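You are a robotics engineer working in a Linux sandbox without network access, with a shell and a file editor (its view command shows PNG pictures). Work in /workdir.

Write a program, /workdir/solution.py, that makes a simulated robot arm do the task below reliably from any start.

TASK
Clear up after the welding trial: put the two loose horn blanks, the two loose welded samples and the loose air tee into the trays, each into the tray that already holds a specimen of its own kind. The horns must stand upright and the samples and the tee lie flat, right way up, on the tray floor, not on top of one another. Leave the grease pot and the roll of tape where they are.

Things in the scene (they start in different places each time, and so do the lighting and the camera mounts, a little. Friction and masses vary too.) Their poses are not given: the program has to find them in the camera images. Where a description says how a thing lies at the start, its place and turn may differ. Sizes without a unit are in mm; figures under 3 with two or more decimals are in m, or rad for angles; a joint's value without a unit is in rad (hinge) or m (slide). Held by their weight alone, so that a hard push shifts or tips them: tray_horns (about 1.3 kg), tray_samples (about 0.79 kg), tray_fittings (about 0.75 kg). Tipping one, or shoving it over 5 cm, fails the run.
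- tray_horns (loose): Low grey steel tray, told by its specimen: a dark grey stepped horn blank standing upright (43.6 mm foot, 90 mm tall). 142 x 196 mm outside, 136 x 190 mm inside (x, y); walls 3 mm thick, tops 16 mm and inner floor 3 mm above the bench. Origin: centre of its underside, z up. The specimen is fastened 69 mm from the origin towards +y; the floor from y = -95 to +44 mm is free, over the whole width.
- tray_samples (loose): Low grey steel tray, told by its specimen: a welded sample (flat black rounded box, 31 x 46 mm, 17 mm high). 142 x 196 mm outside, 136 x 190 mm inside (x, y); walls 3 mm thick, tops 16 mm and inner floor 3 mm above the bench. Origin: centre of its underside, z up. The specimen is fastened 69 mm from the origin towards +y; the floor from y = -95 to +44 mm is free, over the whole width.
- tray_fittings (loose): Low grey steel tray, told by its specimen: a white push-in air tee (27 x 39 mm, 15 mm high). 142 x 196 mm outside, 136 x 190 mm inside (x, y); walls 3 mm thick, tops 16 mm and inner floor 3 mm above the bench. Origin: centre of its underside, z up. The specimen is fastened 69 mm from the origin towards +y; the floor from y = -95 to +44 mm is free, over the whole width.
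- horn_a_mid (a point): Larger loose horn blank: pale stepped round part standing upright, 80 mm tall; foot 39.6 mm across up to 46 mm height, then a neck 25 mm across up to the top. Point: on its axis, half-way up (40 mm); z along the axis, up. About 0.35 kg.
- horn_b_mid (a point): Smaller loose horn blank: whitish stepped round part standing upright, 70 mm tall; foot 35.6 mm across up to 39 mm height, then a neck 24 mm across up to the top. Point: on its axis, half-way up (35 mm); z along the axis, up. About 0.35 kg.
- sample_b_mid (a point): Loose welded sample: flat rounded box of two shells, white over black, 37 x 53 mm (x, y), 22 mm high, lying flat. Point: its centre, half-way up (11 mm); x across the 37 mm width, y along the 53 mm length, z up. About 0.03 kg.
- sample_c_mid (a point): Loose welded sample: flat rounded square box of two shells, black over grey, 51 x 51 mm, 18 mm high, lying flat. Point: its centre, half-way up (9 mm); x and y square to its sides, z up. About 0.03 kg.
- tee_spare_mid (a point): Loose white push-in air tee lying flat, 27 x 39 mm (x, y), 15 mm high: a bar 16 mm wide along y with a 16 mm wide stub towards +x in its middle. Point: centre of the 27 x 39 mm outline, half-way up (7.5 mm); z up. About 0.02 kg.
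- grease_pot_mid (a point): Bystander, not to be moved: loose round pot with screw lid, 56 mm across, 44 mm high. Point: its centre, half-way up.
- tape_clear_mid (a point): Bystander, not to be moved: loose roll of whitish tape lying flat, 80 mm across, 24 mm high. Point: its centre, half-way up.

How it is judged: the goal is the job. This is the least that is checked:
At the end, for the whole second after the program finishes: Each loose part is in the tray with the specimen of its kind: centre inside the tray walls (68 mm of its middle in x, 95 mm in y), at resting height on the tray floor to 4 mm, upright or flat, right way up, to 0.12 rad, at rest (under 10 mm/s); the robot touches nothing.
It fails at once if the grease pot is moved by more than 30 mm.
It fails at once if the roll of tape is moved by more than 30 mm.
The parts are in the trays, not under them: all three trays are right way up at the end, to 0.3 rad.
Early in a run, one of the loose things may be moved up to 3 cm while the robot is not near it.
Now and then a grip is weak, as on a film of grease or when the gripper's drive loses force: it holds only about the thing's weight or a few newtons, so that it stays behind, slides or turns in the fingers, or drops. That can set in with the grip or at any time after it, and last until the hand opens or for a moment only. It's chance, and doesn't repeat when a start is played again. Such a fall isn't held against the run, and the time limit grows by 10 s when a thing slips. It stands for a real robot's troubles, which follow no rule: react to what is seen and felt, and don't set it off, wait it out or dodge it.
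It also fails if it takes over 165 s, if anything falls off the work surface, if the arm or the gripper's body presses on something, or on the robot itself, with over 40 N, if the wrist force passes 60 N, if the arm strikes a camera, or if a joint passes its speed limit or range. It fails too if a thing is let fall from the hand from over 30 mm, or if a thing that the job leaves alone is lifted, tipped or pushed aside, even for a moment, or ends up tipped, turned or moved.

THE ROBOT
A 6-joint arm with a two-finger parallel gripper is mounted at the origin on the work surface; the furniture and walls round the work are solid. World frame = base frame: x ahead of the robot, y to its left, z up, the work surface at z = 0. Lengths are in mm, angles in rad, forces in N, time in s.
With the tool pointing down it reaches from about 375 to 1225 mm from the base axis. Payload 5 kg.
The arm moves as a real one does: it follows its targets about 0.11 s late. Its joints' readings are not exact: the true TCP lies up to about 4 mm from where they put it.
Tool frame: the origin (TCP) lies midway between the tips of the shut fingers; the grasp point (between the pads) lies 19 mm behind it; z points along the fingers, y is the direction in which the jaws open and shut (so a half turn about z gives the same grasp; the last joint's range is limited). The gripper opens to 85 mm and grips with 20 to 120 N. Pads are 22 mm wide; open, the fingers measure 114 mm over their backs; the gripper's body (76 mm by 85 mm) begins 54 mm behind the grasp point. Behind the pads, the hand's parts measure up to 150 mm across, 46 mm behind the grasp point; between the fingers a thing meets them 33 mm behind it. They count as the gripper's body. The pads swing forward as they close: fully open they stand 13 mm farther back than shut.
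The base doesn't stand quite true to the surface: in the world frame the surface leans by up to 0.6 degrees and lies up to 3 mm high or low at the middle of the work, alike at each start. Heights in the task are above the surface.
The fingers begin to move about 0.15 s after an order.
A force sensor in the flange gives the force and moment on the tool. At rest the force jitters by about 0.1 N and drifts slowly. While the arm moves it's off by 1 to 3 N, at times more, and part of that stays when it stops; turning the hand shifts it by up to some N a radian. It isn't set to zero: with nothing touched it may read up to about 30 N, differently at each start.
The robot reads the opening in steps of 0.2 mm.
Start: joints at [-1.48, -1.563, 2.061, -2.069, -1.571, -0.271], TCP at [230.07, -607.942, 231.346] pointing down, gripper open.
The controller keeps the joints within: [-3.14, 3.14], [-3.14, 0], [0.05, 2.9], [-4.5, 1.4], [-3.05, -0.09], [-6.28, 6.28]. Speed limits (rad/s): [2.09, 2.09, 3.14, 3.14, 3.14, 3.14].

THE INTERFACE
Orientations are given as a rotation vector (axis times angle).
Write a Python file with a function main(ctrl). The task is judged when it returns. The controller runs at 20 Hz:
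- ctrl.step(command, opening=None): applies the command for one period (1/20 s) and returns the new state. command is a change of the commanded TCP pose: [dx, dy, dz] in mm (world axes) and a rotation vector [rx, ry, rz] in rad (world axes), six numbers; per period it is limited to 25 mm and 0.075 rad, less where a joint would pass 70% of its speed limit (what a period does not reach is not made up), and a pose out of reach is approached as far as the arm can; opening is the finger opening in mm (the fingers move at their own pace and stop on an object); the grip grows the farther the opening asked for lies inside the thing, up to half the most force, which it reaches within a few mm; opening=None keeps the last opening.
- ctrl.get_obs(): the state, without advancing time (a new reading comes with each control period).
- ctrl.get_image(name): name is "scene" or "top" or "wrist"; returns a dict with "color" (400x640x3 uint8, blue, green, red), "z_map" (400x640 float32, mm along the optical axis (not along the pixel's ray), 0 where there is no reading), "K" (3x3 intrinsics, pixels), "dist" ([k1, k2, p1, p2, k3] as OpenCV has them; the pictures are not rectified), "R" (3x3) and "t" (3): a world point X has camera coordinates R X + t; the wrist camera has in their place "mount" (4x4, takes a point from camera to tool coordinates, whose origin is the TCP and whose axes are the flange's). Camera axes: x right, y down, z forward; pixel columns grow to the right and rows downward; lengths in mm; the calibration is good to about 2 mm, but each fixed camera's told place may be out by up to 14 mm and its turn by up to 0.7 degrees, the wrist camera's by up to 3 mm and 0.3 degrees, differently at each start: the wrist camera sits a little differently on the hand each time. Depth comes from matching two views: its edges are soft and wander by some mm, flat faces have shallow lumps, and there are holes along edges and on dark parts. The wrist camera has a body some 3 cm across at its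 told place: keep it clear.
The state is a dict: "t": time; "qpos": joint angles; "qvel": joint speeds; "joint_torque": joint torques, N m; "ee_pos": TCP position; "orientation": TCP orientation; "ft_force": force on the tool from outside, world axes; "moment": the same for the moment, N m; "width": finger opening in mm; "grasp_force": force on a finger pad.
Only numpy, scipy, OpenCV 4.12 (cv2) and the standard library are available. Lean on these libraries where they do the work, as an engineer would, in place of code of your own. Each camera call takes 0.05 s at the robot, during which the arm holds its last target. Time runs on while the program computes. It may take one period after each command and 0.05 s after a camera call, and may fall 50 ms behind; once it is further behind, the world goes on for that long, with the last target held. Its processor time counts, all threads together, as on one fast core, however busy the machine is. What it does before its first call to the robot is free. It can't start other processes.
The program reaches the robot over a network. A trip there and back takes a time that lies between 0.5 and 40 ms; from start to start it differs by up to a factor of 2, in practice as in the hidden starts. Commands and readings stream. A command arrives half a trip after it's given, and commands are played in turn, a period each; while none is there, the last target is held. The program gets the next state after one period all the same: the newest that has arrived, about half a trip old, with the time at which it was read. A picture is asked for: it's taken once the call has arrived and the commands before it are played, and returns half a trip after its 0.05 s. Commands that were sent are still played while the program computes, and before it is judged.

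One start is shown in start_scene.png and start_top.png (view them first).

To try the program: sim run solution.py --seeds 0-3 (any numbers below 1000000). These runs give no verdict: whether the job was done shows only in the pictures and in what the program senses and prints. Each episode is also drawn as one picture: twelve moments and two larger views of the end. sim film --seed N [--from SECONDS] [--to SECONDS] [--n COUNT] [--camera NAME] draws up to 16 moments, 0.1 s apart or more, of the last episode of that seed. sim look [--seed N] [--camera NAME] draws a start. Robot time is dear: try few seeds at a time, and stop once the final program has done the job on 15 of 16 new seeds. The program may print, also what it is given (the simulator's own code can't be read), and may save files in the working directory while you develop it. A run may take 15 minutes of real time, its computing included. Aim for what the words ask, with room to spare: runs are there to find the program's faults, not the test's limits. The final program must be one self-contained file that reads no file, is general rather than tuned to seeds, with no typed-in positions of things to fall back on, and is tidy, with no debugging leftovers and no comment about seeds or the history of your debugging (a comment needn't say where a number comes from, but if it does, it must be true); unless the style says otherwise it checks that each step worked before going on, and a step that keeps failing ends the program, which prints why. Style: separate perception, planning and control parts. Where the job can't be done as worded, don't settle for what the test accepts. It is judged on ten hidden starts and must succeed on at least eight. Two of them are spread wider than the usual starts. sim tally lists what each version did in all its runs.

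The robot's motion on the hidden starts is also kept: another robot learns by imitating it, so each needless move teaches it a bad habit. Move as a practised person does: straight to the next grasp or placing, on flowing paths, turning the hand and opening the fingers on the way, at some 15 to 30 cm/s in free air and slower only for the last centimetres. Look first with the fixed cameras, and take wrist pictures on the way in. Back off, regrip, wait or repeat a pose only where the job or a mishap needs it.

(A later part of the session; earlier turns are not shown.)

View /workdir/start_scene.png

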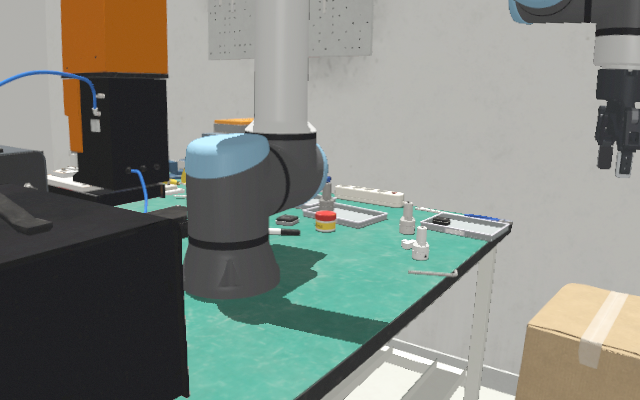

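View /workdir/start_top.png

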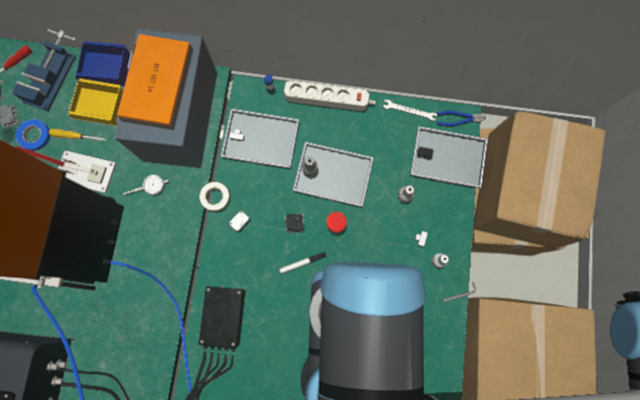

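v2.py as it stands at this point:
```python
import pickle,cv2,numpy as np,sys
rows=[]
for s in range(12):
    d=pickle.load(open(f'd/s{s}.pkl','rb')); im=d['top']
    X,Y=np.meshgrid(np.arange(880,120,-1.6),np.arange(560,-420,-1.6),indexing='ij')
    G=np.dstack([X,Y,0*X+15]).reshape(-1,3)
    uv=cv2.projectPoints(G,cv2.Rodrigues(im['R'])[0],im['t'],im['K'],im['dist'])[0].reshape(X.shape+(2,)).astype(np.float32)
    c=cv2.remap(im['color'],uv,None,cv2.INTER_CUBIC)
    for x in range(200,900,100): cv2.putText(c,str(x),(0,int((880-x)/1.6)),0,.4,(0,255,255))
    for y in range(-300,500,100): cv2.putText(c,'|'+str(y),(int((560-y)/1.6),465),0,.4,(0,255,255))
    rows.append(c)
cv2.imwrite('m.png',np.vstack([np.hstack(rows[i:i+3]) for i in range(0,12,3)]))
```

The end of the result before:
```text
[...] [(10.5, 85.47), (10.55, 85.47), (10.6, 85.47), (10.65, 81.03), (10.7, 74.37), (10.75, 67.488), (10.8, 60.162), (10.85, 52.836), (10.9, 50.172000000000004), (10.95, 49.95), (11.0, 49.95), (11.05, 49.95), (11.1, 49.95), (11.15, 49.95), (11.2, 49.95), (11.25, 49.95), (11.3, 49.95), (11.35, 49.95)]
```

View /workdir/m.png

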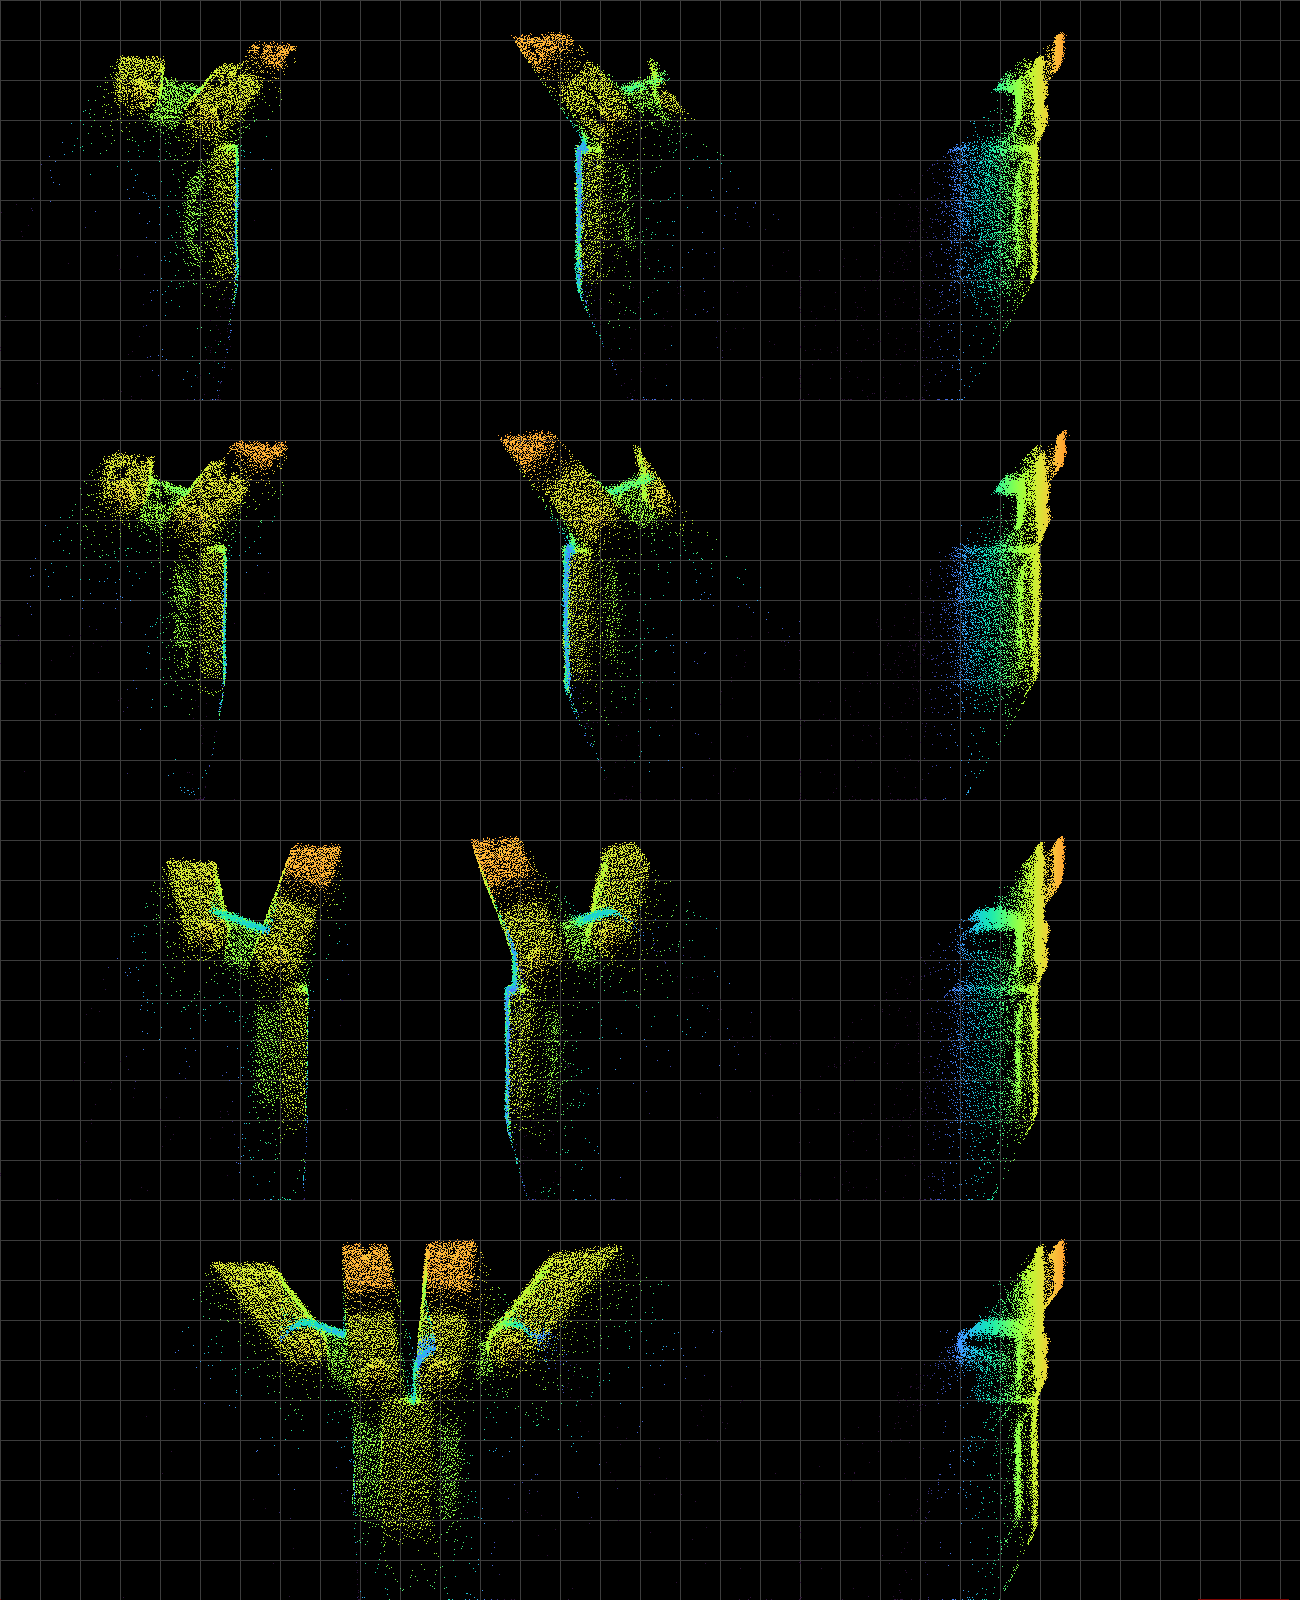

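```bash
cd /workdir; mkdir -p src; cat > src/a_head.py <<'E'
"""Clear the welding-trial parts into the trays that hold a specimen of their kind.

Perception  View and Scene turn pictures into the poses of trays, parts and bystanders.
Planning    picks the order, the grasps, the places in the trays and the paths between them.
Control     Arm follows paths smoothly and watches the wrist force and the grip.
Job         runs the steps, checks each one and recovers from slips.

Lengths are in mm.  Perception and planning measure heights from the bench top.
A hand pose is [x, y, z, yaw, pitch, roll]; with all angles zero the fingers point
down and the wrist camera is on the +x side.
"""
import itertools
from collections import deque
from dataclasses import dataclass, field

import cv2
import numpy as np
from scipy.optimize import least_squares, linear_sum_assignment
from scipy.spatial.transform import Rotation

cv2.setNumThreads(1)


# ======================================================================================
# The things and the hand
# ======================================================================================

@dataclass(frozen=True)
class Kind:
    name: str
    shape: str              # "horn", "box", "tee" or "round"
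    size: tuple             # x, y, height
    tray: str = None        # where it belongs; None for a bystander
    tone: str = "pale"      # of its top: "pale", "dark" or "red"
    foot: float = 0.0       # height of a horn's foot
    neck: float = 0.0       # diameter of a horn's neck


KINDS = (
    Kind("horn_a", "horn", (39.6, 39.6, 80), "horns", foot=46, neck=25),
    Kind("horn_b", "horn", (35.6, 35.6, 70), "horns", foot=39, neck=24),
    Kind("sample_b", "box", (37, 53, 22), "samples"),
    Kind("sample_c", "box", (51, 51, 18), "samples", tone="dark"),
    Kind("tee", "tee", (27, 39, 15), "fittings"),
    Kind("grease_pot", "round", (56, 56, 44), tone="red"),
    Kind("tape", "round", (80, 80, 24)),
)
TEE_BAR = 16.0

TRAY_HALF = np.array([71.0, 98.0])
TRAY_WALL, TRAY_RIM, TRAY_FLOOR = 3.0, 16.0, 3.0
SPECIMEN_Y = 69.0
SPECIMENS = {"horns": (43.6, 43.6, 90), "samples": (31, 46, 17), "fittings": (27, 39, 15)}

PERIOD = 0.05
EXPOSURE = 0.05
MAX_OPENING = 85.0
PAD_HALF_WIDTH, PAD_LENGTH, FINGER_THICKNESS = 11.0, 38.0, 14.5
MIN_REACH = 375.0
FINGERS_DOWN = np.diag([1.0, -1.0, -1.0])


class Failure(Exception):
    """The job cannot go on."""


def pad_retreat(opening):
    """How far behind the TCP the finger tips stand: they swing on links about 57 mm long."""
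    return 57.0 - np.sqrt(57.0 ** 2 - (opening / 2 - 6.0) ** 2)


def wrap(angle):
    return (angle + np.pi) % (2 * np.pi) - np.pi


def turn(axis, angle):
    return Rotation.from_euler(axis, angle).as_matrix()


def hand_rotation(poses):
    return Rotation.from_euler("ZYX", poses[..., 3:]).as_matrix() @ FINGERS_DOWN


def hand_pose(position, rotation):
    angles = Rotation.from_matrix(rotation @ FINGERS_DOWN).as_euler("ZYX")
    return np.concatenate([position, angles], axis=-1)


def to_local(xy, centre, yaw):
    """Coordinates of plan points in a frame at `centre`, turned by `yaw`."""
    dx, dy = xy[..., 0] - centre[0], xy[..., 1] - centre[1]
    c, s = np.cos(yaw), np.sin(yaw)
    return c * dx + s * dy, c * dy - s * dx


def box_distance(x, y, half_x, half_y):
    """Signed distance from a rectangle centred on the origin."""
    qx, qy = np.abs(x) - half_x, np.abs(y) - half_y
    outside = np.sqrt(np.maximum(qx, 0) ** 2 + np.maximum(qy, 0) ** 2)
    return outside + np.minimum(np.maximum(qx, qy), 0)


@dataclass
class Solid:
    """An upright block with rounded corners that stands on the bench."""
    centre: np.ndarray
    yaw: float
    half: tuple
    top: float
    radius: float = 0.0

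    def distance(self, xy):
        x, y = to_local(xy, self.centre.astype(xy.dtype), xy.dtype.type(self.yaw))
        half_x, half_y = (float(h - self.radius) for h in self.half)
        return box_distance(x, y, half_x, half_y) - float(self.radius)


@dataclass(eq=False)
class Thing:
    kind: Kind
    position: np.ndarray = None                     # centre of its underside
    rotation: np.ndarray = field(default_factory=lambda: np.eye(3))
    lost: bool = True                               # `position` is then only a place to look
    seen: float = -np.inf                           # when the wrist camera last measured it
    inverted: bool = False

    @property
    def tilt(self):
        return np.arccos(np.clip(self.rotation[2, 2], -1, 1))

    @property
    def middle(self):
        return self.position + self.rotation[:, 2] * self.kind.size[2] / 2

    def solids(self):
        kind, centre = self.kind, self.middle[:2]
        half = np.array(kind.size) / 2
        if self.tilt > 0.1:
            yaw = np.arctan2(self.rotation[1, 2], self.rotation[0, 2])
            extent = np.abs(turn("z", -yaw) @ self.rotation) @ half
            return [Solid(centre, yaw, extent[:2], self.middle[2] + extent[2])]
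        base, top = self.position[2], self.position[2] + kind.size[2]
        if kind.shape == "horn":
            return [Solid(centre, 0, half[:2], base + kind.foot, half[0]),
                    Solid(centre, 0, (kind.neck / 2,) * 2, top, kind.neck / 2)]
        yaw = np.arctan2(self.rotation[1, 0], self.rotation[0, 0])
        return [Solid(centre, yaw, half[:2], top, half[0] if kind.shape == "round" else 3)]


@dataclass(eq=False)
class Tray:
    name: str
    position: np.ndarray
    yaw: float
    seen: float = -np.inf

    def point(self, x, y):
        c, s = np.cos(self.yaw), np.sin(self.yaw)
        return self.position[:2] + [c * x - s * y, s * x + c * y]

    def wall_distance(self, xy):
        """Signed distance from the middle of the walls, negative inside."""
        return box_distance(*to_local(xy, self.position, self.yaw), *(TRAY_HALF - TRAY_WALL / 2))

    def solids(self):
        t = TRAY_WALL / 2
        x, y = TRAY_HALF
        walls = [Solid(self.point(s * (x - t), 0), self.yaw, (t, y), TRAY_RIM) for s in (-1, 1)]
        walls += [Solid(self.point(0, s * (y - t)), self.yaw, (x, t), TRAY_RIM) for s in (-1, 1)]
        sx, sy, height = SPECIMENS[self.name]
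        specimen = Solid(self.point(0, SPECIMEN_Y), self.yaw, (sx / 2, sy / 2),
                         TRAY_FLOOR + height, sx / 2 if self.name == "horns" else 3)
        return walls + [specimen]


E
cat > src/b_perc.py <<'E'
# ======================================================================================
# Perception
# ======================================================================================

TALLEST = 260.0     # in the top picture, whatever is higher than this is taken for the robot
_RAYS = {}


def camera_points(image, stride):
    """Points in camera coordinates, and where they are valid, for every stride-th pixel."""
    key = (image["K"].tobytes(), stride)
    if key not in _RAYS:
        v, u = np.mgrid[:image["z_map"].shape[0]:stride, :image["z_map"].shape[1]:stride]
        pixels = np.dstack([u, v]).astype(np.float32).reshape(-1, 1, 2)
        rays = cv2.undistortPoints(pixels, image["K"], image["dist"]).reshape(*u.shape, 2)
        _RAYS[key] = np.dstack([rays, np.ones(u.shape, np.float32)])
    depth = np.ascontiguousarray(cv2.medianBlur(image["z_map"], 3)[::stride, ::stride])
    known = (depth > 0).astype(np.float32)
    share = cv2.blur(known, (5, 5))
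    depth = np.where((known == 0) & (share > 0.1), cv2.blur(depth, (5, 5)) / (share + 1e-6), depth)
    return _RAYS[key] * depth[..., None], depth > 0


def transformed(points, rotation, offset):
    return cv2.transform(points, np.c_[rotation, offset])


def grown(mask, pixels):
    return cv2.dilate(mask.astype(np.uint8), np.ones((2 * pixels + 1,) * 2, np.uint8)) > 0


def thinned(points, count):
    return points[::max(1, len(points) // count)]


def fit_plane(points, bands):
    """z = a x + b y + c, refitted to the points within each of the narrowing bands."""
    design = np.c_[points[:, :2], np.ones(len(points))].astype(float)
    plane = np.linalg.lstsq(design, points[:, 2], rcond=None)[0]
    for band in bands:
        near = np.abs(design @ plane - points[:, 2]) < band
        if near.sum() >= 10:
            plane = np.linalg.lstsq(design[near], points[near, 2], rcond=None)[0]
    return plane


def calibrate_mount(image, opening):
    """The wrist camera's mount, shifted so that the pads appear where they really are."""
    mount = image["mount"].copy()
    points, valid = camera_points(image, 1)
    x, y, z = transformed(points, mount[:3, :3], mount[:3, 3])[valid & (points[..., 2] < 200)].T
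    back = -PAD_LENGTH - pad_retreat(opening)
    along_pad = (z > back + 8) & (z < back + 28)
    inner = along_pad & (np.abs(x) < 6) & (np.abs(y - opening / 2) < 6)
    if inner.sum() < 30:
        return mount
    face = np.median(y[inner])
    side = along_pad & (x > 5) & (np.abs(y - face - 4) < 2)
    ledge = (np.abs(z - back) < 6) & (np.abs(x) < 6) & (np.abs(y - face - 3) < 1.5)
    if side.sum() < 30 or ledge.sum() < 10:
        return mount
    error = [np.median(x[side]) - PAD_HALF_WIDTH, face - opening / 2, np.median(z[ledge]) - back]
    mount[:3, 3] -= np.clip(error, -4, 4)
    return mount


class View:
    """One picture as coloured points; after `level`, their z is the height above the bench."""

    def __init__(self, image, points, valid, hidden, stride, cell):
        colour = cv2.blur(image["color"], (stride, stride))[::stride, ::stride].astype(np.float32)
        blue, green, red = cv2.split(colour)
        total = blue + green + red + 10
        self.points, self.hidden, self.cell = points, hidden, cell
        self.valid = valid & ~hidden
        self.grey = total / 3
        self.mat = (green - red > 0.08 * total) & (green > 0.9 * blue)
        self.red = red - green > 0.2 * total
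        self.gaudy = np.abs(blue - red) > 0.13 * total

    def heights(self, plane):
        a, b, c = (float(value) for value in plane)
        return self.points[..., 2] - a * self.points[..., 0] - b * self.points[..., 1] - c

    def level(self, guess=None):
        """Find the bench plane from the green mat, helped by the tray floors in a close view."""
        mat = thinned(self.points[self.valid & self.mat], 3000)
        if guess is None:
            plane = fit_plane(mat[np.abs(mat[:, 2]) < 50], (15, 8, 6))
        else:
            plane = guess.copy()
            offset = mat[:, 2] - mat[:, :2] @ plane[:2] - plane[2]
            if (np.abs(offset) < 15).sum() > 100:
                plane[2] += np.median(offset[np.abs(offset) < 15])
                for band in (3.0, 1.5):
                    floor = np.where(self.mat, 0, TRAY_FLOOR).astype(np.float32)
                    flat = self.valid & (np.abs(self.heights(plane) - floor) < band)
                    points = thinned(self.points[flat], 2000).astype(float)
                    points[:, 2] -= thinned(floor[flat], 2000)
                    plane = fit_plane(points, (1.5,))
        self.points[..., 2] = self.heights(plane)
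        return plane

    def blobs(self, known):
        """Whatever stands up from the bench and is none of the `known` solids."""
        x, y, height = cv2.split(self.points)
        raised = self.valid & ~self.mat & (height > 7) & (np.hypot(x, y) < 1100)
        edge = grown(self.hidden, 1)
        edge[[0, -1], :] = edge[:, [0, -1]] = True
        index = np.flatnonzero(raised)
        points = self.points.reshape(-1, 3)[index]
        keep = np.ones(len(index), bool)
        slack = 2.2 * self.cell
        for solid in known:
            keep &= (solid.distance(points) > slack) | (points[:, 2] > solid.top + slack)
        index, points = index[keep], points[keep]
        if len(index) == 0:
            return []
        cells = ((points[:, :2] - points[:, :2].min(axis=0)) / self.cell).astype(int) + 4
        plan = np.zeros(cells.max(axis=0) + 5, np.uint8)
        plan[tuple(cells.T)] = 1
        plan = cv2.morphologyEx(plan, cv2.MORPH_CLOSE, np.ones((3, 3), np.uint8))
        plan = cv2.morphologyEx(plan, cv2.MORPH_OPEN, np.ones((3, 3), np.uint8))
        count, labels = cv2.connectedComponents(plan)
        labels = labels[tuple(cells.T)]
        members = (index[labels == label] for label in range(1, count))
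        return [Blob(self, pixels, edge) for pixels in members if len(pixels) >= 25]

    def shows_bare_floor(self, xy):
        points = self.points[self.valid]
        near = points[(np.abs(points[:, 0] - xy[0]) < 8) & (np.abs(points[:, 1] - xy[1]) < 8)]
        return len(near) > 40 and np.percentile(near[:, 2], 95) < 7


def top_view(image):
    points, valid = camera_points(image, 1)
    points = transformed(points, image["R"].T, -image["R"].T @ image["t"])
    view = View(image, points, valid, grown(valid & (points[..., 2] > TALLEST), 3), 1, 3.5)
    view.level()
    return view


def wrist_view(image, mount, position, rotation, held_radius=0.0):
    """The view, with the hand and what it holds hidden, and the points in the tool frame."""
    points, valid = camera_points(image, 2)
    in_tool = transformed(points, mount[:3, :3], mount[:3, 3])
    x, y, z = cv2.split(in_tool)
    world = transformed(in_tool, rotation, position)
    hand = (z < 2) & (np.abs(x) < 30) & (np.abs(y) < 85)
    opening_gap = held_radius == 0
    if opening_gap:
        hand &= ~((z > -30) & (np.abs(y) < 14) & (np.abs(x) < 30) & False)
    held = (np.hypot(x, y) < held_radius) & (world[..., 2] > TRAY_RIM + 12)
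    view = View(image, world, valid, grown(valid & (hand | held), 2), 2, 2.0)
    depth, kernel = np.ascontiguousarray(points[..., 2]), np.ones((3, 3), np.uint8)
    sharp = cv2.morphologyEx(depth, cv2.MORPH_GRADIENT, kernel) < 16
    view.valid &= sharp
    return view, in_tool[valid & sharp & (z < 40) & (np.hypot(x, y) < 45)]


class Blob:
    def __init__(self, view, pixels, edge):
        self.points = view.points.reshape(-1, 3)[pixels]
        self.whole = edge.ravel()[pixels].sum() < 4
        self.top = np.percentile(self.points[:, 2], 95)
        centre, sides, degrees = cv2.minAreaRect(np.ascontiguousarray(self.points[:, :2]))
        self.centre = np.array(centre)
        self.breadth, self.length = sorted(sides)
        self.solid = Solid(self.centre, np.radians(degrees), np.array(sides) / 2, self.top)
        upper = pixels[self.points[:, 2] > 0.7 * self.top]
        if view.red.ravel()[upper].mean() > 0.5:
            self.tone = "red"
        elif view.gaudy.ravel()[upper].mean() > 0.5:
            self.tone = "other"
        else:
            self.tone = "dark" if np.median(view.grey.ravel()[upper]) < 85 else "pale"

    def misfit(self, kind, floor, tolerance):
        """How far it is, in tolerances, from that kind standing properly on `floor`."""
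        errors = [(self.breadth - kind.size[0]) / 2, (self.length - kind.size[1]) / 2,
                  self.top - floor - kind.size[2]]
        if kind.shape == "horn":
            errors[0], errors[1] = errors[0] / 2, errors[1] / 2
        return np.linalg.norm(errors) / tolerance + (0 if self.tone == kind.tone else 5)

    def could_be(self, kind):
        """Whether it may be that kind in any attitude."""
        return (self.tone in ("pale", "dark") and self.breadth > 0.5 * min(kind.size)
                and 0.6 * max(kind.size) < max(self.length, self.top) < np.linalg.norm(kind.size) + 8)


def fit_outline(kind, xy):
    """Centre and yaw of a flat part from the plan points of its top."""
    xy = thinned(xy, 400)
    mean = xy.mean(axis=0)
    yaws = np.radians(np.arange(0, 360 if kind.shape == "tee" else 180, 1.5))[:, None]
    x, y = to_local(xy, mean, yaws)
    mid_x, mid_y = ((v.min(axis=1) + v.max(axis=1))[:, None] / 2 for v in (x, y))
    x, y = x - mid_x, y - mid_y
    half_x, half_y, bar = kind.size[0] / 2, kind.size[1] / 2, TEE_BAR / 2
    if kind.shape == "tee":
        distance = np.minimum(box_distance(x + half_x - bar, y, bar, half_y),
                              box_distance(x, y, half_x, bar))
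    else:
        distance = box_distance(x, y, half_x, half_y)
    best = np.argmin((np.maximum(distance + 4, 0) ** 2).sum(axis=1))
    yaw = yaws[best, 0]
    return mean + turn("z", yaw)[:2, :2] @ [mid_x[best, 0], mid_y[best, 0]], yaw


def level_pose(kind, blob, floor, band):
    """Pose of a thing that stands properly, from the points within `band` of its top."""
    top = blob.points[blob.points[:, 2] > blob.top - band, :2]
    if kind.shape in ("box", "tee"):
        centre, yaw = fit_outline(kind, top)
    else:
        centre, yaw = np.percentile(top, [3, 97], axis=0).mean(axis=0), 0.0
    return np.r_[centre, floor], turn("z", yaw)


def leaning_to(axis):
    """The smallest rotation that takes the vertical to `axis`."""
    return Rotation.align_vectors([axis], [[0, 0, 1]])[0].as_matrix()


def leaning_flat_pose(kind, points):
    a, b, _ = plane = fit_plane(points, (5, 3, 1.5, 1.5))
    lean = leaning_to([-a, -b, 1])
    face = points[np.abs(points[:, :2] @ plane[:2] + plane[2] - points[:, 2]) < 3] @ lean
    centre, yaw = fit_outline(kind, face[:, :2])
    return lean @ np.r_[centre, np.median(face[:, 2]) - kind.size[2]], lean @ turn("z", yaw)


def leaning_horn_pose(kind, blob):
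    """Fit the stepped cylinder to the points, from a few guesses at its axis."""
    points, height = thinned(blob.points, 250).astype(float), kind.size[2]

    def axis_of(p):
        return np.array([np.sin(p[3]) * np.cos(p[4]), np.sin(p[3]) * np.sin(p[4]), np.cos(p[3])])

    def distances(p):
        offsets = points - p[:3]
        along = offsets @ axis_of(p) + height / 2
        radial = np.linalg.norm(np.cross(offsets, axis_of(p)), axis=1)
        return np.minimum(box_distance(radial, along - kind.foot / 2, kind.size[0] / 2, kind.foot / 2),
                          box_distance(radial, along - height / 2, kind.neck / 2, height / 2))

    half = blob.solid.half
    heading = blob.solid.yaw + (0 if half[0] > half[1] else np.pi / 2)
    tilt, z = (0.4, height / 2) if blob.top > 0.85 * height else (1.5, blob.top - kind.size[0] / 2)
    fits = [least_squares(distances, [*blob.centre, z, tilt, heading + flip], loss="soft_l1",
                          x_scale=[1, 1, 1, 0.03, 0.03], max_nfev=25) for flip in (0, np.pi)]
    best = min(fits, key=lambda fit: fit.cost).x
    return best[:3] - axis_of(best) * height / 2, leaning_to(axis_of(best))


def tray_evidence(view, centre, yaw, half_size, cell):
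    """A plan, in the given frame, that is positive on tray floor and negative on bare bench."""
    height = view.points[..., 2]
    bare = view.mat | (height < -12)
    use = view.valid & (height < TRAY_RIM + 8)
    size = int(2 * half_size / cell) + 1
    x, y = to_local(view.points[use], centre.astype(np.float32), np.float32(yaw))
    i, j = (np.rint((v + half_size) / cell).astype(int) for v in (x, y))
    inside = (i >= 0) & (i < size) & (j >= 0) & (j < size)
    plan = np.zeros((size, size), np.float32)
    plan[i[inside], j[inside]] = np.where(bare[use][inside], -4, 1)
    return plan


def find_trays(view):
    """The three trays in the top view, each named after its specimen."""
    cell, half_size = 4.0, 1000.0
    plan = tray_evidence(view, np.zeros(2), 0.0, half_size, cell)
    rows, columns = np.nonzero(plan > 0)
    mat_rows, mat_columns = np.nonzero((plan < 0))
    corner = np.array([rows.min(), columns.min()])
    plan = np.clip(plan[rows.min():rows.max(), columns.min():columns.max()], -1, 1)
    offsets = np.dstack(np.mgrid[-34:35, -34:35]) * cell
    best, best_yaw = np.full(plan.shape, -np.inf), np.zeros(plan.shape)
    for yaw in np.radians(np.arange(-90, 90, 5)):
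        distance = box_distance(*to_local(offsets, (0, 0), yaw), *TRAY_HALF)
        template = np.where(distance < 0, 1.0, np.where(distance < 12, -2.0, 0.0))
        score = cv2.filter2D(plan, -1, (template / np.abs(template).sum()).astype(np.float32),
                             borderType=cv2.BORDER_CONSTANT)
        best_yaw[score > best] = yaw
        best = np.maximum(best, score)
    points, grey = view.points[view.valid], view.grey[view.valid]
    trays, looks = [], []
    for _ in SPECIMENS:
        i, j = np.unravel_index(np.argmax(best), best.shape)
        if best[i, j] < 0.5:
            raise Failure("the top camera does not show three trays")
        tray = Tray("", (corner + [i, j]) * cell - half_size, best_yaw[i, j])
        best[max(i - 33, 0):i + 34, max(j - 33, 0):j + 34] = -np.inf
        x, y = to_local(points, tray.position, tray.yaw)
        floor = np.median(grey[(np.abs(x) < 55) & (np.abs(y) < 40)])
        ends = [np.hypot(x, y - side * SPECIMEN_Y) < 14 for side in (1, -1)]
        heights = [np.percentile(points[end, 2], 75) if end.any() else 0 for end in ends]
        end = int(np.argmax(heights))
        tray.yaw = wrap(tray.yaw + np.pi * end)
        trays.append(tray)
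        looks.append((heights[end], np.median(grey[ends[end]]) / floor))
    tallest = max(range(3), key=lambda k: looks[k][0])
    darker, paler = sorted(set(range(3)) - {tallest}, key=lambda k: looks[k][1])
    for k, name in ((tallest, "horns"), (darker, "samples"), (paler, "fittings")):
        trays[k].name = name
    return {tray.name: tray for tray in trays}


def refit_tray(tray, view):
    """Centre and yaw of a tray from a close view, or None if too little of it is shown."""
    cell, reach = 2.0, 28
    plan = tray_evidence(view, tray.position, tray.yaw, 160.0, cell)
    window = tuple(int(n) | 1 for n in 2 * TRAY_HALF[::-1] / cell)
    score = cv2.boxFilter(plan, -1, window, borderType=cv2.BORDER_CONSTANT)
    score = score[80 - reach:81 + reach, 80 - reach:81 + reach]
    shifts = np.dstack(np.mgrid[-reach:reach + 1, -reach:reach + 1]) * cell
    best = np.argmax(score - 2e-4 * np.linalg.norm(shifts, axis=2))
    if score.flat[best] < 0.2:
        return None
    pose = np.r_[tray.point(*shifts.reshape(-1, 2)[best]), tray.yaw]
    height = view.points[..., 2]
    rim = view.points[view.valid & ~view.mat & (height > 10) & (height < TRAY_RIM + 2)].astype(float)
    half = TRAY_HALF - TRAY_WALL / 2
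    for band in (12, 7, 4, 4):
        x, y = to_local(rim, pose, pose[2])
        long_side = np.abs(x) - half[0] > np.abs(y) - half[1]
        error = np.where(long_side, x - np.sign(x) * half[0], y - np.sign(y) * half[1])
        near = (np.abs(error) < band) & (box_distance(x, y, *half) < band)
        if min((near & long_side).sum(), (near & ~long_side).sum()) < 40:
            return None
        slopes = np.c_[long_side, ~long_side, np.where(long_side, -y, x)]
        step = np.linalg.lstsq(slopes[near], error[near], rcond=None)[0]
        pose += np.r_[turn("z", pose[2])[:2, :2] @ step[:2], step[2]]
    return pose[:2], pose[2]


def hang_in_hand(kind, points, grasp):
    """How much lower than at the grasp the held part's lowest point hangs, from tool-frame points."""
    local = points @ grasp.rotation.T + grasp.position
    height = kind.size[2]
    between = (np.abs(points[:, 1]) < grasp.width / 2 - 4) & (local[:, 2] < height + 8)
    if kind.shape == "horn":
        core = local[between & (np.hypot(local[:, 0], local[:, 1]) < kind.neck / 2 - 3)]
        return height - np.percentile(core[:, 2], 70) if len(core) > 15 else 0.0
    reach = max(kind.size[:2]) / 2
    face = local[between & (np.hypot(local[:, 0], local[:, 1]) < reach) & (local[:, 2] > -8)]
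    if len(face) < 40:
        return 0.0
    a, b, c = fit_plane(face[face[:, 2] > np.percentile(face[:, 2], 30)], (4, 2, 1))
    lean = np.arctan(np.hypot(a, b))
    return height - c + (reach * np.sin(lean) if lean > 0.08 else 0.0)


class Scene:
    """What is known of the bench and the things on it."""

    def __init__(self, image):
        view = top_view(image)
        self.bench = np.zeros(3)
        self.trays = find_trays(view)
        self.things = [Thing(kind) for kind in KINDS]
        self.parts = [thing for thing in self.things if thing.kind.tray]
        self.top_errors = []
        self.top_shift = np.zeros(2)
        self.clutter = []
        self.blind_spot = self._blind_spot(image, view)
        for thing in self.things:
            thing.position = np.r_[self.blind_spot, 0.0]
        blobs = view.blobs(self._tray_solids())
        spare = self._match([blob for blob in blobs if self._in_work_area(blob.centre)],
                            self.things, 5.0, None)
        self.clutter = [blob.solid for blob in blobs
                        if blob in spare or not self._in_work_area(blob.centre)]

    def bench_height(self, xy):
        return xy[..., :2] @ self.bench[:2] + self.bench[2]

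    def floor_at(self, xy):
        inside = any(tray.wall_distance(xy) < 0 for tray in self.trays.values())
        return TRAY_FLOOR if inside else 0.0

    def stowed(self, part):
        return (not part.lost and not part.inverted and part.tilt < 0.08
                and abs(part.position[2] - TRAY_FLOOR) < 3
                and self.trays[part.kind.tray].wall_distance(part.position) < -10)

    def update_from_wrist(self, view, time, held=None):
        self.bench = view.level(self.bench)
        centre = view.points[view.points.shape[0] // 2, view.points.shape[1] // 2]
        for tray in self.trays.values():
            fit = refit_tray(tray, view) if np.linalg.norm(tray.position - centre[:2]) < 230 else None
            if fit:
                self._note_top_error(tray, fit[0])
                (tray.position, tray.yaw), tray.seen = fit, time
        things = [thing for thing in self.things if thing is not held]
        blobs = [blob for blob in view.blobs(self._tray_solids()) if blob.whole]
        spare = self._match(blobs, things, 2.5, time)
        missed = [thing for thing in things if thing.seen != time]
        for part in missed:
            if part.kind.tray and not part.lost and part.seen > 0 and view.shows_bare_floor(part.middle):
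                part.lost = True
        self._match_strays(view, [part for part in missed if part.kind.tray and part.lost], things, time)
        self._correct_top_estimates()

    def update_from_top(self, image):
        """Look for lost parts all over the bench."""
        view = top_view(image)
        view.points[..., :2] += self.top_shift.astype(np.float32)
        self._match_strays(view, [part for part in self.parts if part.lost], self.things, -np.inf)

    def _tray_solids(self):
        return [solid for tray in self.trays.values() for solid in tray.solids()]

    def _in_work_area(self, xy):
        """Within reach, and neither behind the row of trays nor far beside it."""
        centres = np.array([tray.position for tray in self.trays.values()])
        return ((np.hypot(xy[..., 0], xy[..., 1]) > MIN_REACH - 30) & (xy[..., 0] > 0.3 * MIN_REACH)
                & (xy[..., 0] < centres[:, 0].max() + TRAY_HALF[0] + 20)
                & (xy[..., 1] > centres[:, 1].min() - 150) & (xy[..., 1] < centres[:, 1].max() + 250))

    def _blind_spot(self, image, view):
        """The middle of the work area that the robot hides from the top camera."""
        eye = -image["R"].T @ image["t"]
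        rays = _RAYS[image["K"].tobytes(), 1][view.hidden] @ image["R"]
        spots = (eye - rays * (eye[2] / rays[:, 2:]))[:, :2]
        spots = spots[self._in_work_area(spots)]
        if len(spots) == 0:
            return np.mean([tray.position for tray in self.trays.values()], axis=0)
        spot = np.median(spots, axis=0)
        return spot * max(1.0, (MIN_REACH + 50) / np.linalg.norm(spot))

    def _match(self, blobs, things, tolerance, time):
        """Pair blobs with things that stand properly; returns the blobs left over."""
        cost = np.full((len(things), len(blobs)), 100.0)
        for (i, thing), (j, blob) in itertools.product(enumerate(things), enumerate(blobs)):
            misfit = blob.misfit(thing.kind, self.floor_at(blob.centre), tolerance)
            distance = 0 if thing.lost else np.linalg.norm(blob.centre - thing.position[:2])
            if misfit < 2.2 and distance < 90:
                cost[i, j] = misfit + distance / 60
        spare = list(blobs)
        for i, j in zip(*linear_sum_assignment(cost)):
            if cost[i, j] < 100:
                thing, blob = things[i], blobs[j]
                position, rotation = level_pose(thing.kind, blob, self.floor_at(blob.centre),
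                                                2 * tolerance)
                if time is not None:
                    if not thing.lost:
                        self._note_top_error(thing, position[:2])
                    thing.seen = time
                thing.position, thing.rotation = position, rotation
                thing.lost = thing.inverted = False
                spare.remove(blob)
        return spare

    def _match_strays(self, view, strays, things, time):
        """Find lost parts, however they lie, among what nothing else accounts for."""
        if not strays:
            return
        known = [solid for thing in things if not thing.lost for solid in thing.solids()]
        blobs = [blob for blob in view.blobs(self._tray_solids() + known)
                 if blob.whole and self._in_work_area(blob.centre)]
        for part in strays:
            kind = part.kind
            options = [blob for blob in blobs if blob.could_be(kind)]
            if not options:
                continue
            blob = min(options, key=lambda b: np.linalg.norm(b.centre - part.position[:2]))
            blobs.remove(blob)
            floor = self.floor_at(blob.centre)
            if abs(blob.top - floor - kind.size[2]) < 3.5:
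                part.position, part.rotation = level_pose(kind, blob, floor, 5)
            elif kind.shape == "horn":
                part.position, part.rotation = leaning_horn_pose(kind, blob)
            else:
                part.position, part.rotation = leaning_flat_pose(kind, blob.points)
            part.inverted = kind.shape == "box" and blob.tone != kind.tone
            part.lost, part.seen = False, time

    def _note_top_error(self, item, measured):
        if item.seen == -np.inf:
            self.top_errors.append(measured - item.position[:2] + self.top_shift)

    def _correct_top_estimates(self):
        """Shift what only the top camera has seen by that camera's error."""
        if not self.top_errors:
            return
        change = np.median(self.top_errors, axis=0) - self.top_shift
        self.top_shift += change
        for item in [*self.things, *self.trays.values()]:
            if item.seen == -np.inf:
                item.position[:2] += change
        for solid in self.clutter:
            solid.centre = solid.centre + change


E
cat > t1.py <<'E'
import pickle,time
exec(open('src/a_head.py').read()+open('src/b_perc.py').read())
np.set_printoptions(precision=1,suppress=True,linewidth=200)
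out=[]
for s in range(12):
    d=pickle.load(open(f'd/s{s}.pkl','rb'))
    t=time.process_time(); sc=Scene(d['top']); t1=time.process_time(); m=calibrate_mount(d['wrist'],d['obs']['width']);t2=time.process_time()
    print(s,round(t1-t,3),round(t2-t1,3),m[:3,3]-d['wrist']['mount'][:3,3],[x.kind.name for x in sc.things if x.lost],sc.blind_spot,len(sc.clutter))
    v=top_view(d['top']);bl=v.blobs(sc._tray_solids())
    r=[]
    for th in sc.things:
        b=min(bl,key=lambda b:min(b.misfit(th.kind,0,5),9)+(0 if sc._in_work_area(b.centre) else 9)); r.append(f"{th.kind.name[-3:]} {b.breadth:.0f} {b.length:.0f} {b.top:.0f} {b.misfit(th.kind,0,5):.1f}")
    print('    ',' | '.join(r))
    if s==0: print([(c.centre.round(),np.round(c.half),round(c.top)) for c in sc.clutter])
    im=d['top']['color'].copy(); im=cv2.resize(im,None,fx=2,fy=2,interpolation=cv2.INTER_CUBIC); T=d['top']
    def pr(P): return (cv2.projectPoints(np.array(P,float),cv2.Rodrigues(T['R'])[0],T['t'],T['K'],T['dist'])[0][:,0]*2+.5).astype(np.int32)
    p0=camera_points(T,1)[0];W=transformed(p0,T['R'].T,-T['R'].T@T['t']);z0=np.median((W[...,2]-v.points[...,2])[130:260,220:460])
    def ds(so,col,txt=''):
        R=turn('z',so.yaw)[:2,:2];P=[[*(so.centre+R@(np.array(so.half)*k)),so.top+z0] for k in([1,1],[1,-1],[-1,-1],[-1,1])]
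        q=pr(P);cv2.polylines(im,[q],True,col,1);cv2.putText(im,txt,tuple(q[1]),0,.45,(0,255,255))
    for x in sc.things:
        if not x.lost: ds(x.solids()[-1],(255,0,255),x.kind.name)
    for x in sc.trays.values():
        for k,so in enumerate(x.solids()): ds(so,(0,0,255),x.name if k==4 else '')
    for so in sc.clutter: ds(so,(255,255,0))
    out.append(im[130:580,340:1000])
cv2.imwrite('m.png',np.vstack([np.hstack(out[i:i+3]) for i in range(0,12,3)]))
E
python3 t1.py
```

View /workdir/m.png

```text
0 0.325 0.03 [ 2.3 -1.9  2.4] [] [ 313.6 -286.9] 20
     n_a 36 41 79 0.4 | n_b 31 36 68 0.5 | e_b 37 44 21 0.9 | e_c 42 46 19 1.1 | tee 33 34 17 0.9 | pot 58 61 45 0.6 | ape 80 85 26 0.6
[(array([51., 71.]), array([23., 76.]), 243), (array([ -6., 322.]), array([22., 39.]), 22), (array([  8., 759.]), array([59., 15.]), 187), (array([ 18., 356.]), array([7., 5.]), 19), (array([122., 321.]), array([81., 51.]), 60), (array([183., 494.]), array([48.,  7.]), 55), (array([156., 763.]), array([8., 4.]), 66), (array([159., 700.]), array([ 6., 23.]), 55), (array([264., 610.]), array([87., 31.]), 231), (array([251.,  84.]), array([13., 29.]), 243), (array([295., 131.]), array([ 7., 63.]), 15), (array([367., 620.]), array([7., 5.]), 222), (array([478., 787.]), array([86., 45.]), 62), (array([462., 580.]), array([26., 27.]), 17), (array([569., 890.]), array([38., 85.]), 25), (array([680., 544.]), array([157.,  91.]), 223), (array([715., 783.]), array([109.,  84.]), 52), (array([790., 127.]), array([125.,  34.]), 42), (array([ 779., -319.]), array([10., 19.]), 12), (array([795., 298.]), array([13.,  9.]), 62)]
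1 0.413 0.01 [1.8 1.2 2. ] [] [ 329.  -269.1] 20
     n_a 41 41 78 0.4 | n_b 35 37 66 0.8 | e_b 38 55 23 0.4 | e_c 44 50 20 0.8 | tee 27 30 16 0.9 | pot 59 61 46 0.7 | ape 79 87 25 0.8
2 0.417 0.007 [ 3.1 -1.5  0.9] [] [ 349.5 -241.8] 23
     n_a 39 40 79 0.2 | n_b 34 37 68 0.5 | e_b 38 56 21 0.4 | e_c 49 49 21 0.6 | tee 22 41 11 0.9 | pot 56 60 46 0.6 | ape 81 86 25 0.6
3 0.416 0.007 [ 0.7 -1.1  2.7] [] [ 322.4 -276.9] 25
     n_a 34 39 80 0.3 | n_b 32 38 69 0.3 | e_b 39 56 24 0.6 | e_c 47 49 19 0.5 | tee 26 32 15 0.7 | pot 57 59 46 0.5 | ape 83 83 25 0.5
4 0.419 0.007 [ 0.4 -1.1 -0.6] [] [ 318.1 -281.9] 18
     n_a 34 42 79 0.4 | n_b 28 34 72 0.6 | e_b 39 54 24 0.4 | e_c 45 50 19 0.7 | tee 20 33 14 0.9 | pot 57 57 46 0.3 | ape 80 85 24 0.5
5 0.411 0.007 [-1.  -1.5  0.1] [] [ 341.8 -252.6] 23
     n_a 37 40 77 0.7 | n_b 33 38 68 0.4 | e_b 40 50 23 0.5 | e_c 46 46 20 0.8 | tee 27 28 14 1.1 | pot 59 59 48 0.9 | ape 82 83 27 0.6
6 0.396 0.007 [ 0.6 -1.9  4. ] [] [ 349.  -242.5] 21
     n_a 35 43 79 0.4 | n_b 27 37 69 0.5 | e_b 37 53 24 0.4 | e_c 48 50 20 0.4 | tee 29 31 16 0.8 | pot 57 58 44 0.2 | ape 81 84 25 0.4
7 0.317 0.005 [ 0.8 -0.2  2.7] [] [ 298.5 -302.6] 23
     n_a 38 39 75 0.9 | n_b 35 37 65 0.9 | e_b 37 54 23 0.3 | e_c 48 51 21 0.6 | tee 21 31 15 1.0 | pot 53 58 46 0.5 | ape 82 83 25 0.4
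8 0.268 0.005 [1.6 0.4 2.8] [] [ 325.5 -273.2] 20
     n_a 38 39 78 0.5 | n_b 37 37 67 0.6 | e_b 39 54 25 0.7 | e_c 48 50 19 0.4 | tee 28 32 17 0.8 | pot 59 63 47 1.0 | ape 81 83 24 0.3
9 0.271 0.005 [ 2.8  0.9 -0.3] [] [ 338.1 -257.6] 22
     n_a 37 41 79 0.2 | n_b 32 33 71 0.3 | e_b 37 52 24 0.3 | e_c 46 50 18 0.5 | tee 26 37 16 0.4 | pot 55 57 48 0.8 | ape 80 85 25 0.6
10 0.287 0.005 [ 0.9 -2.2  2.3] [] [ 367.5 -213.4] 21
     n_a 37 39 79 0.2 | n_b 29 38 66 0.8 | e_b 37 52 25 0.6 | e_c 45 45 22 1.2 | tee 26 33 16 0.6 | pot 55 60 45 0.4 | ape 79 85 25 0.6
11 0.414 0.007 [ 3.3 -1.7  0.4] [] [ 324.8 -274.1] 21
     n_a 26 42 78 0.8 | n_b 39 41 68 0.4 | e_b 40 57 23 0.5 | e_c 48 50 18 0.4 | tee 22 36 16 0.6 | pot 55 59 46 0.5 | ape 82 86 25 0.6
```

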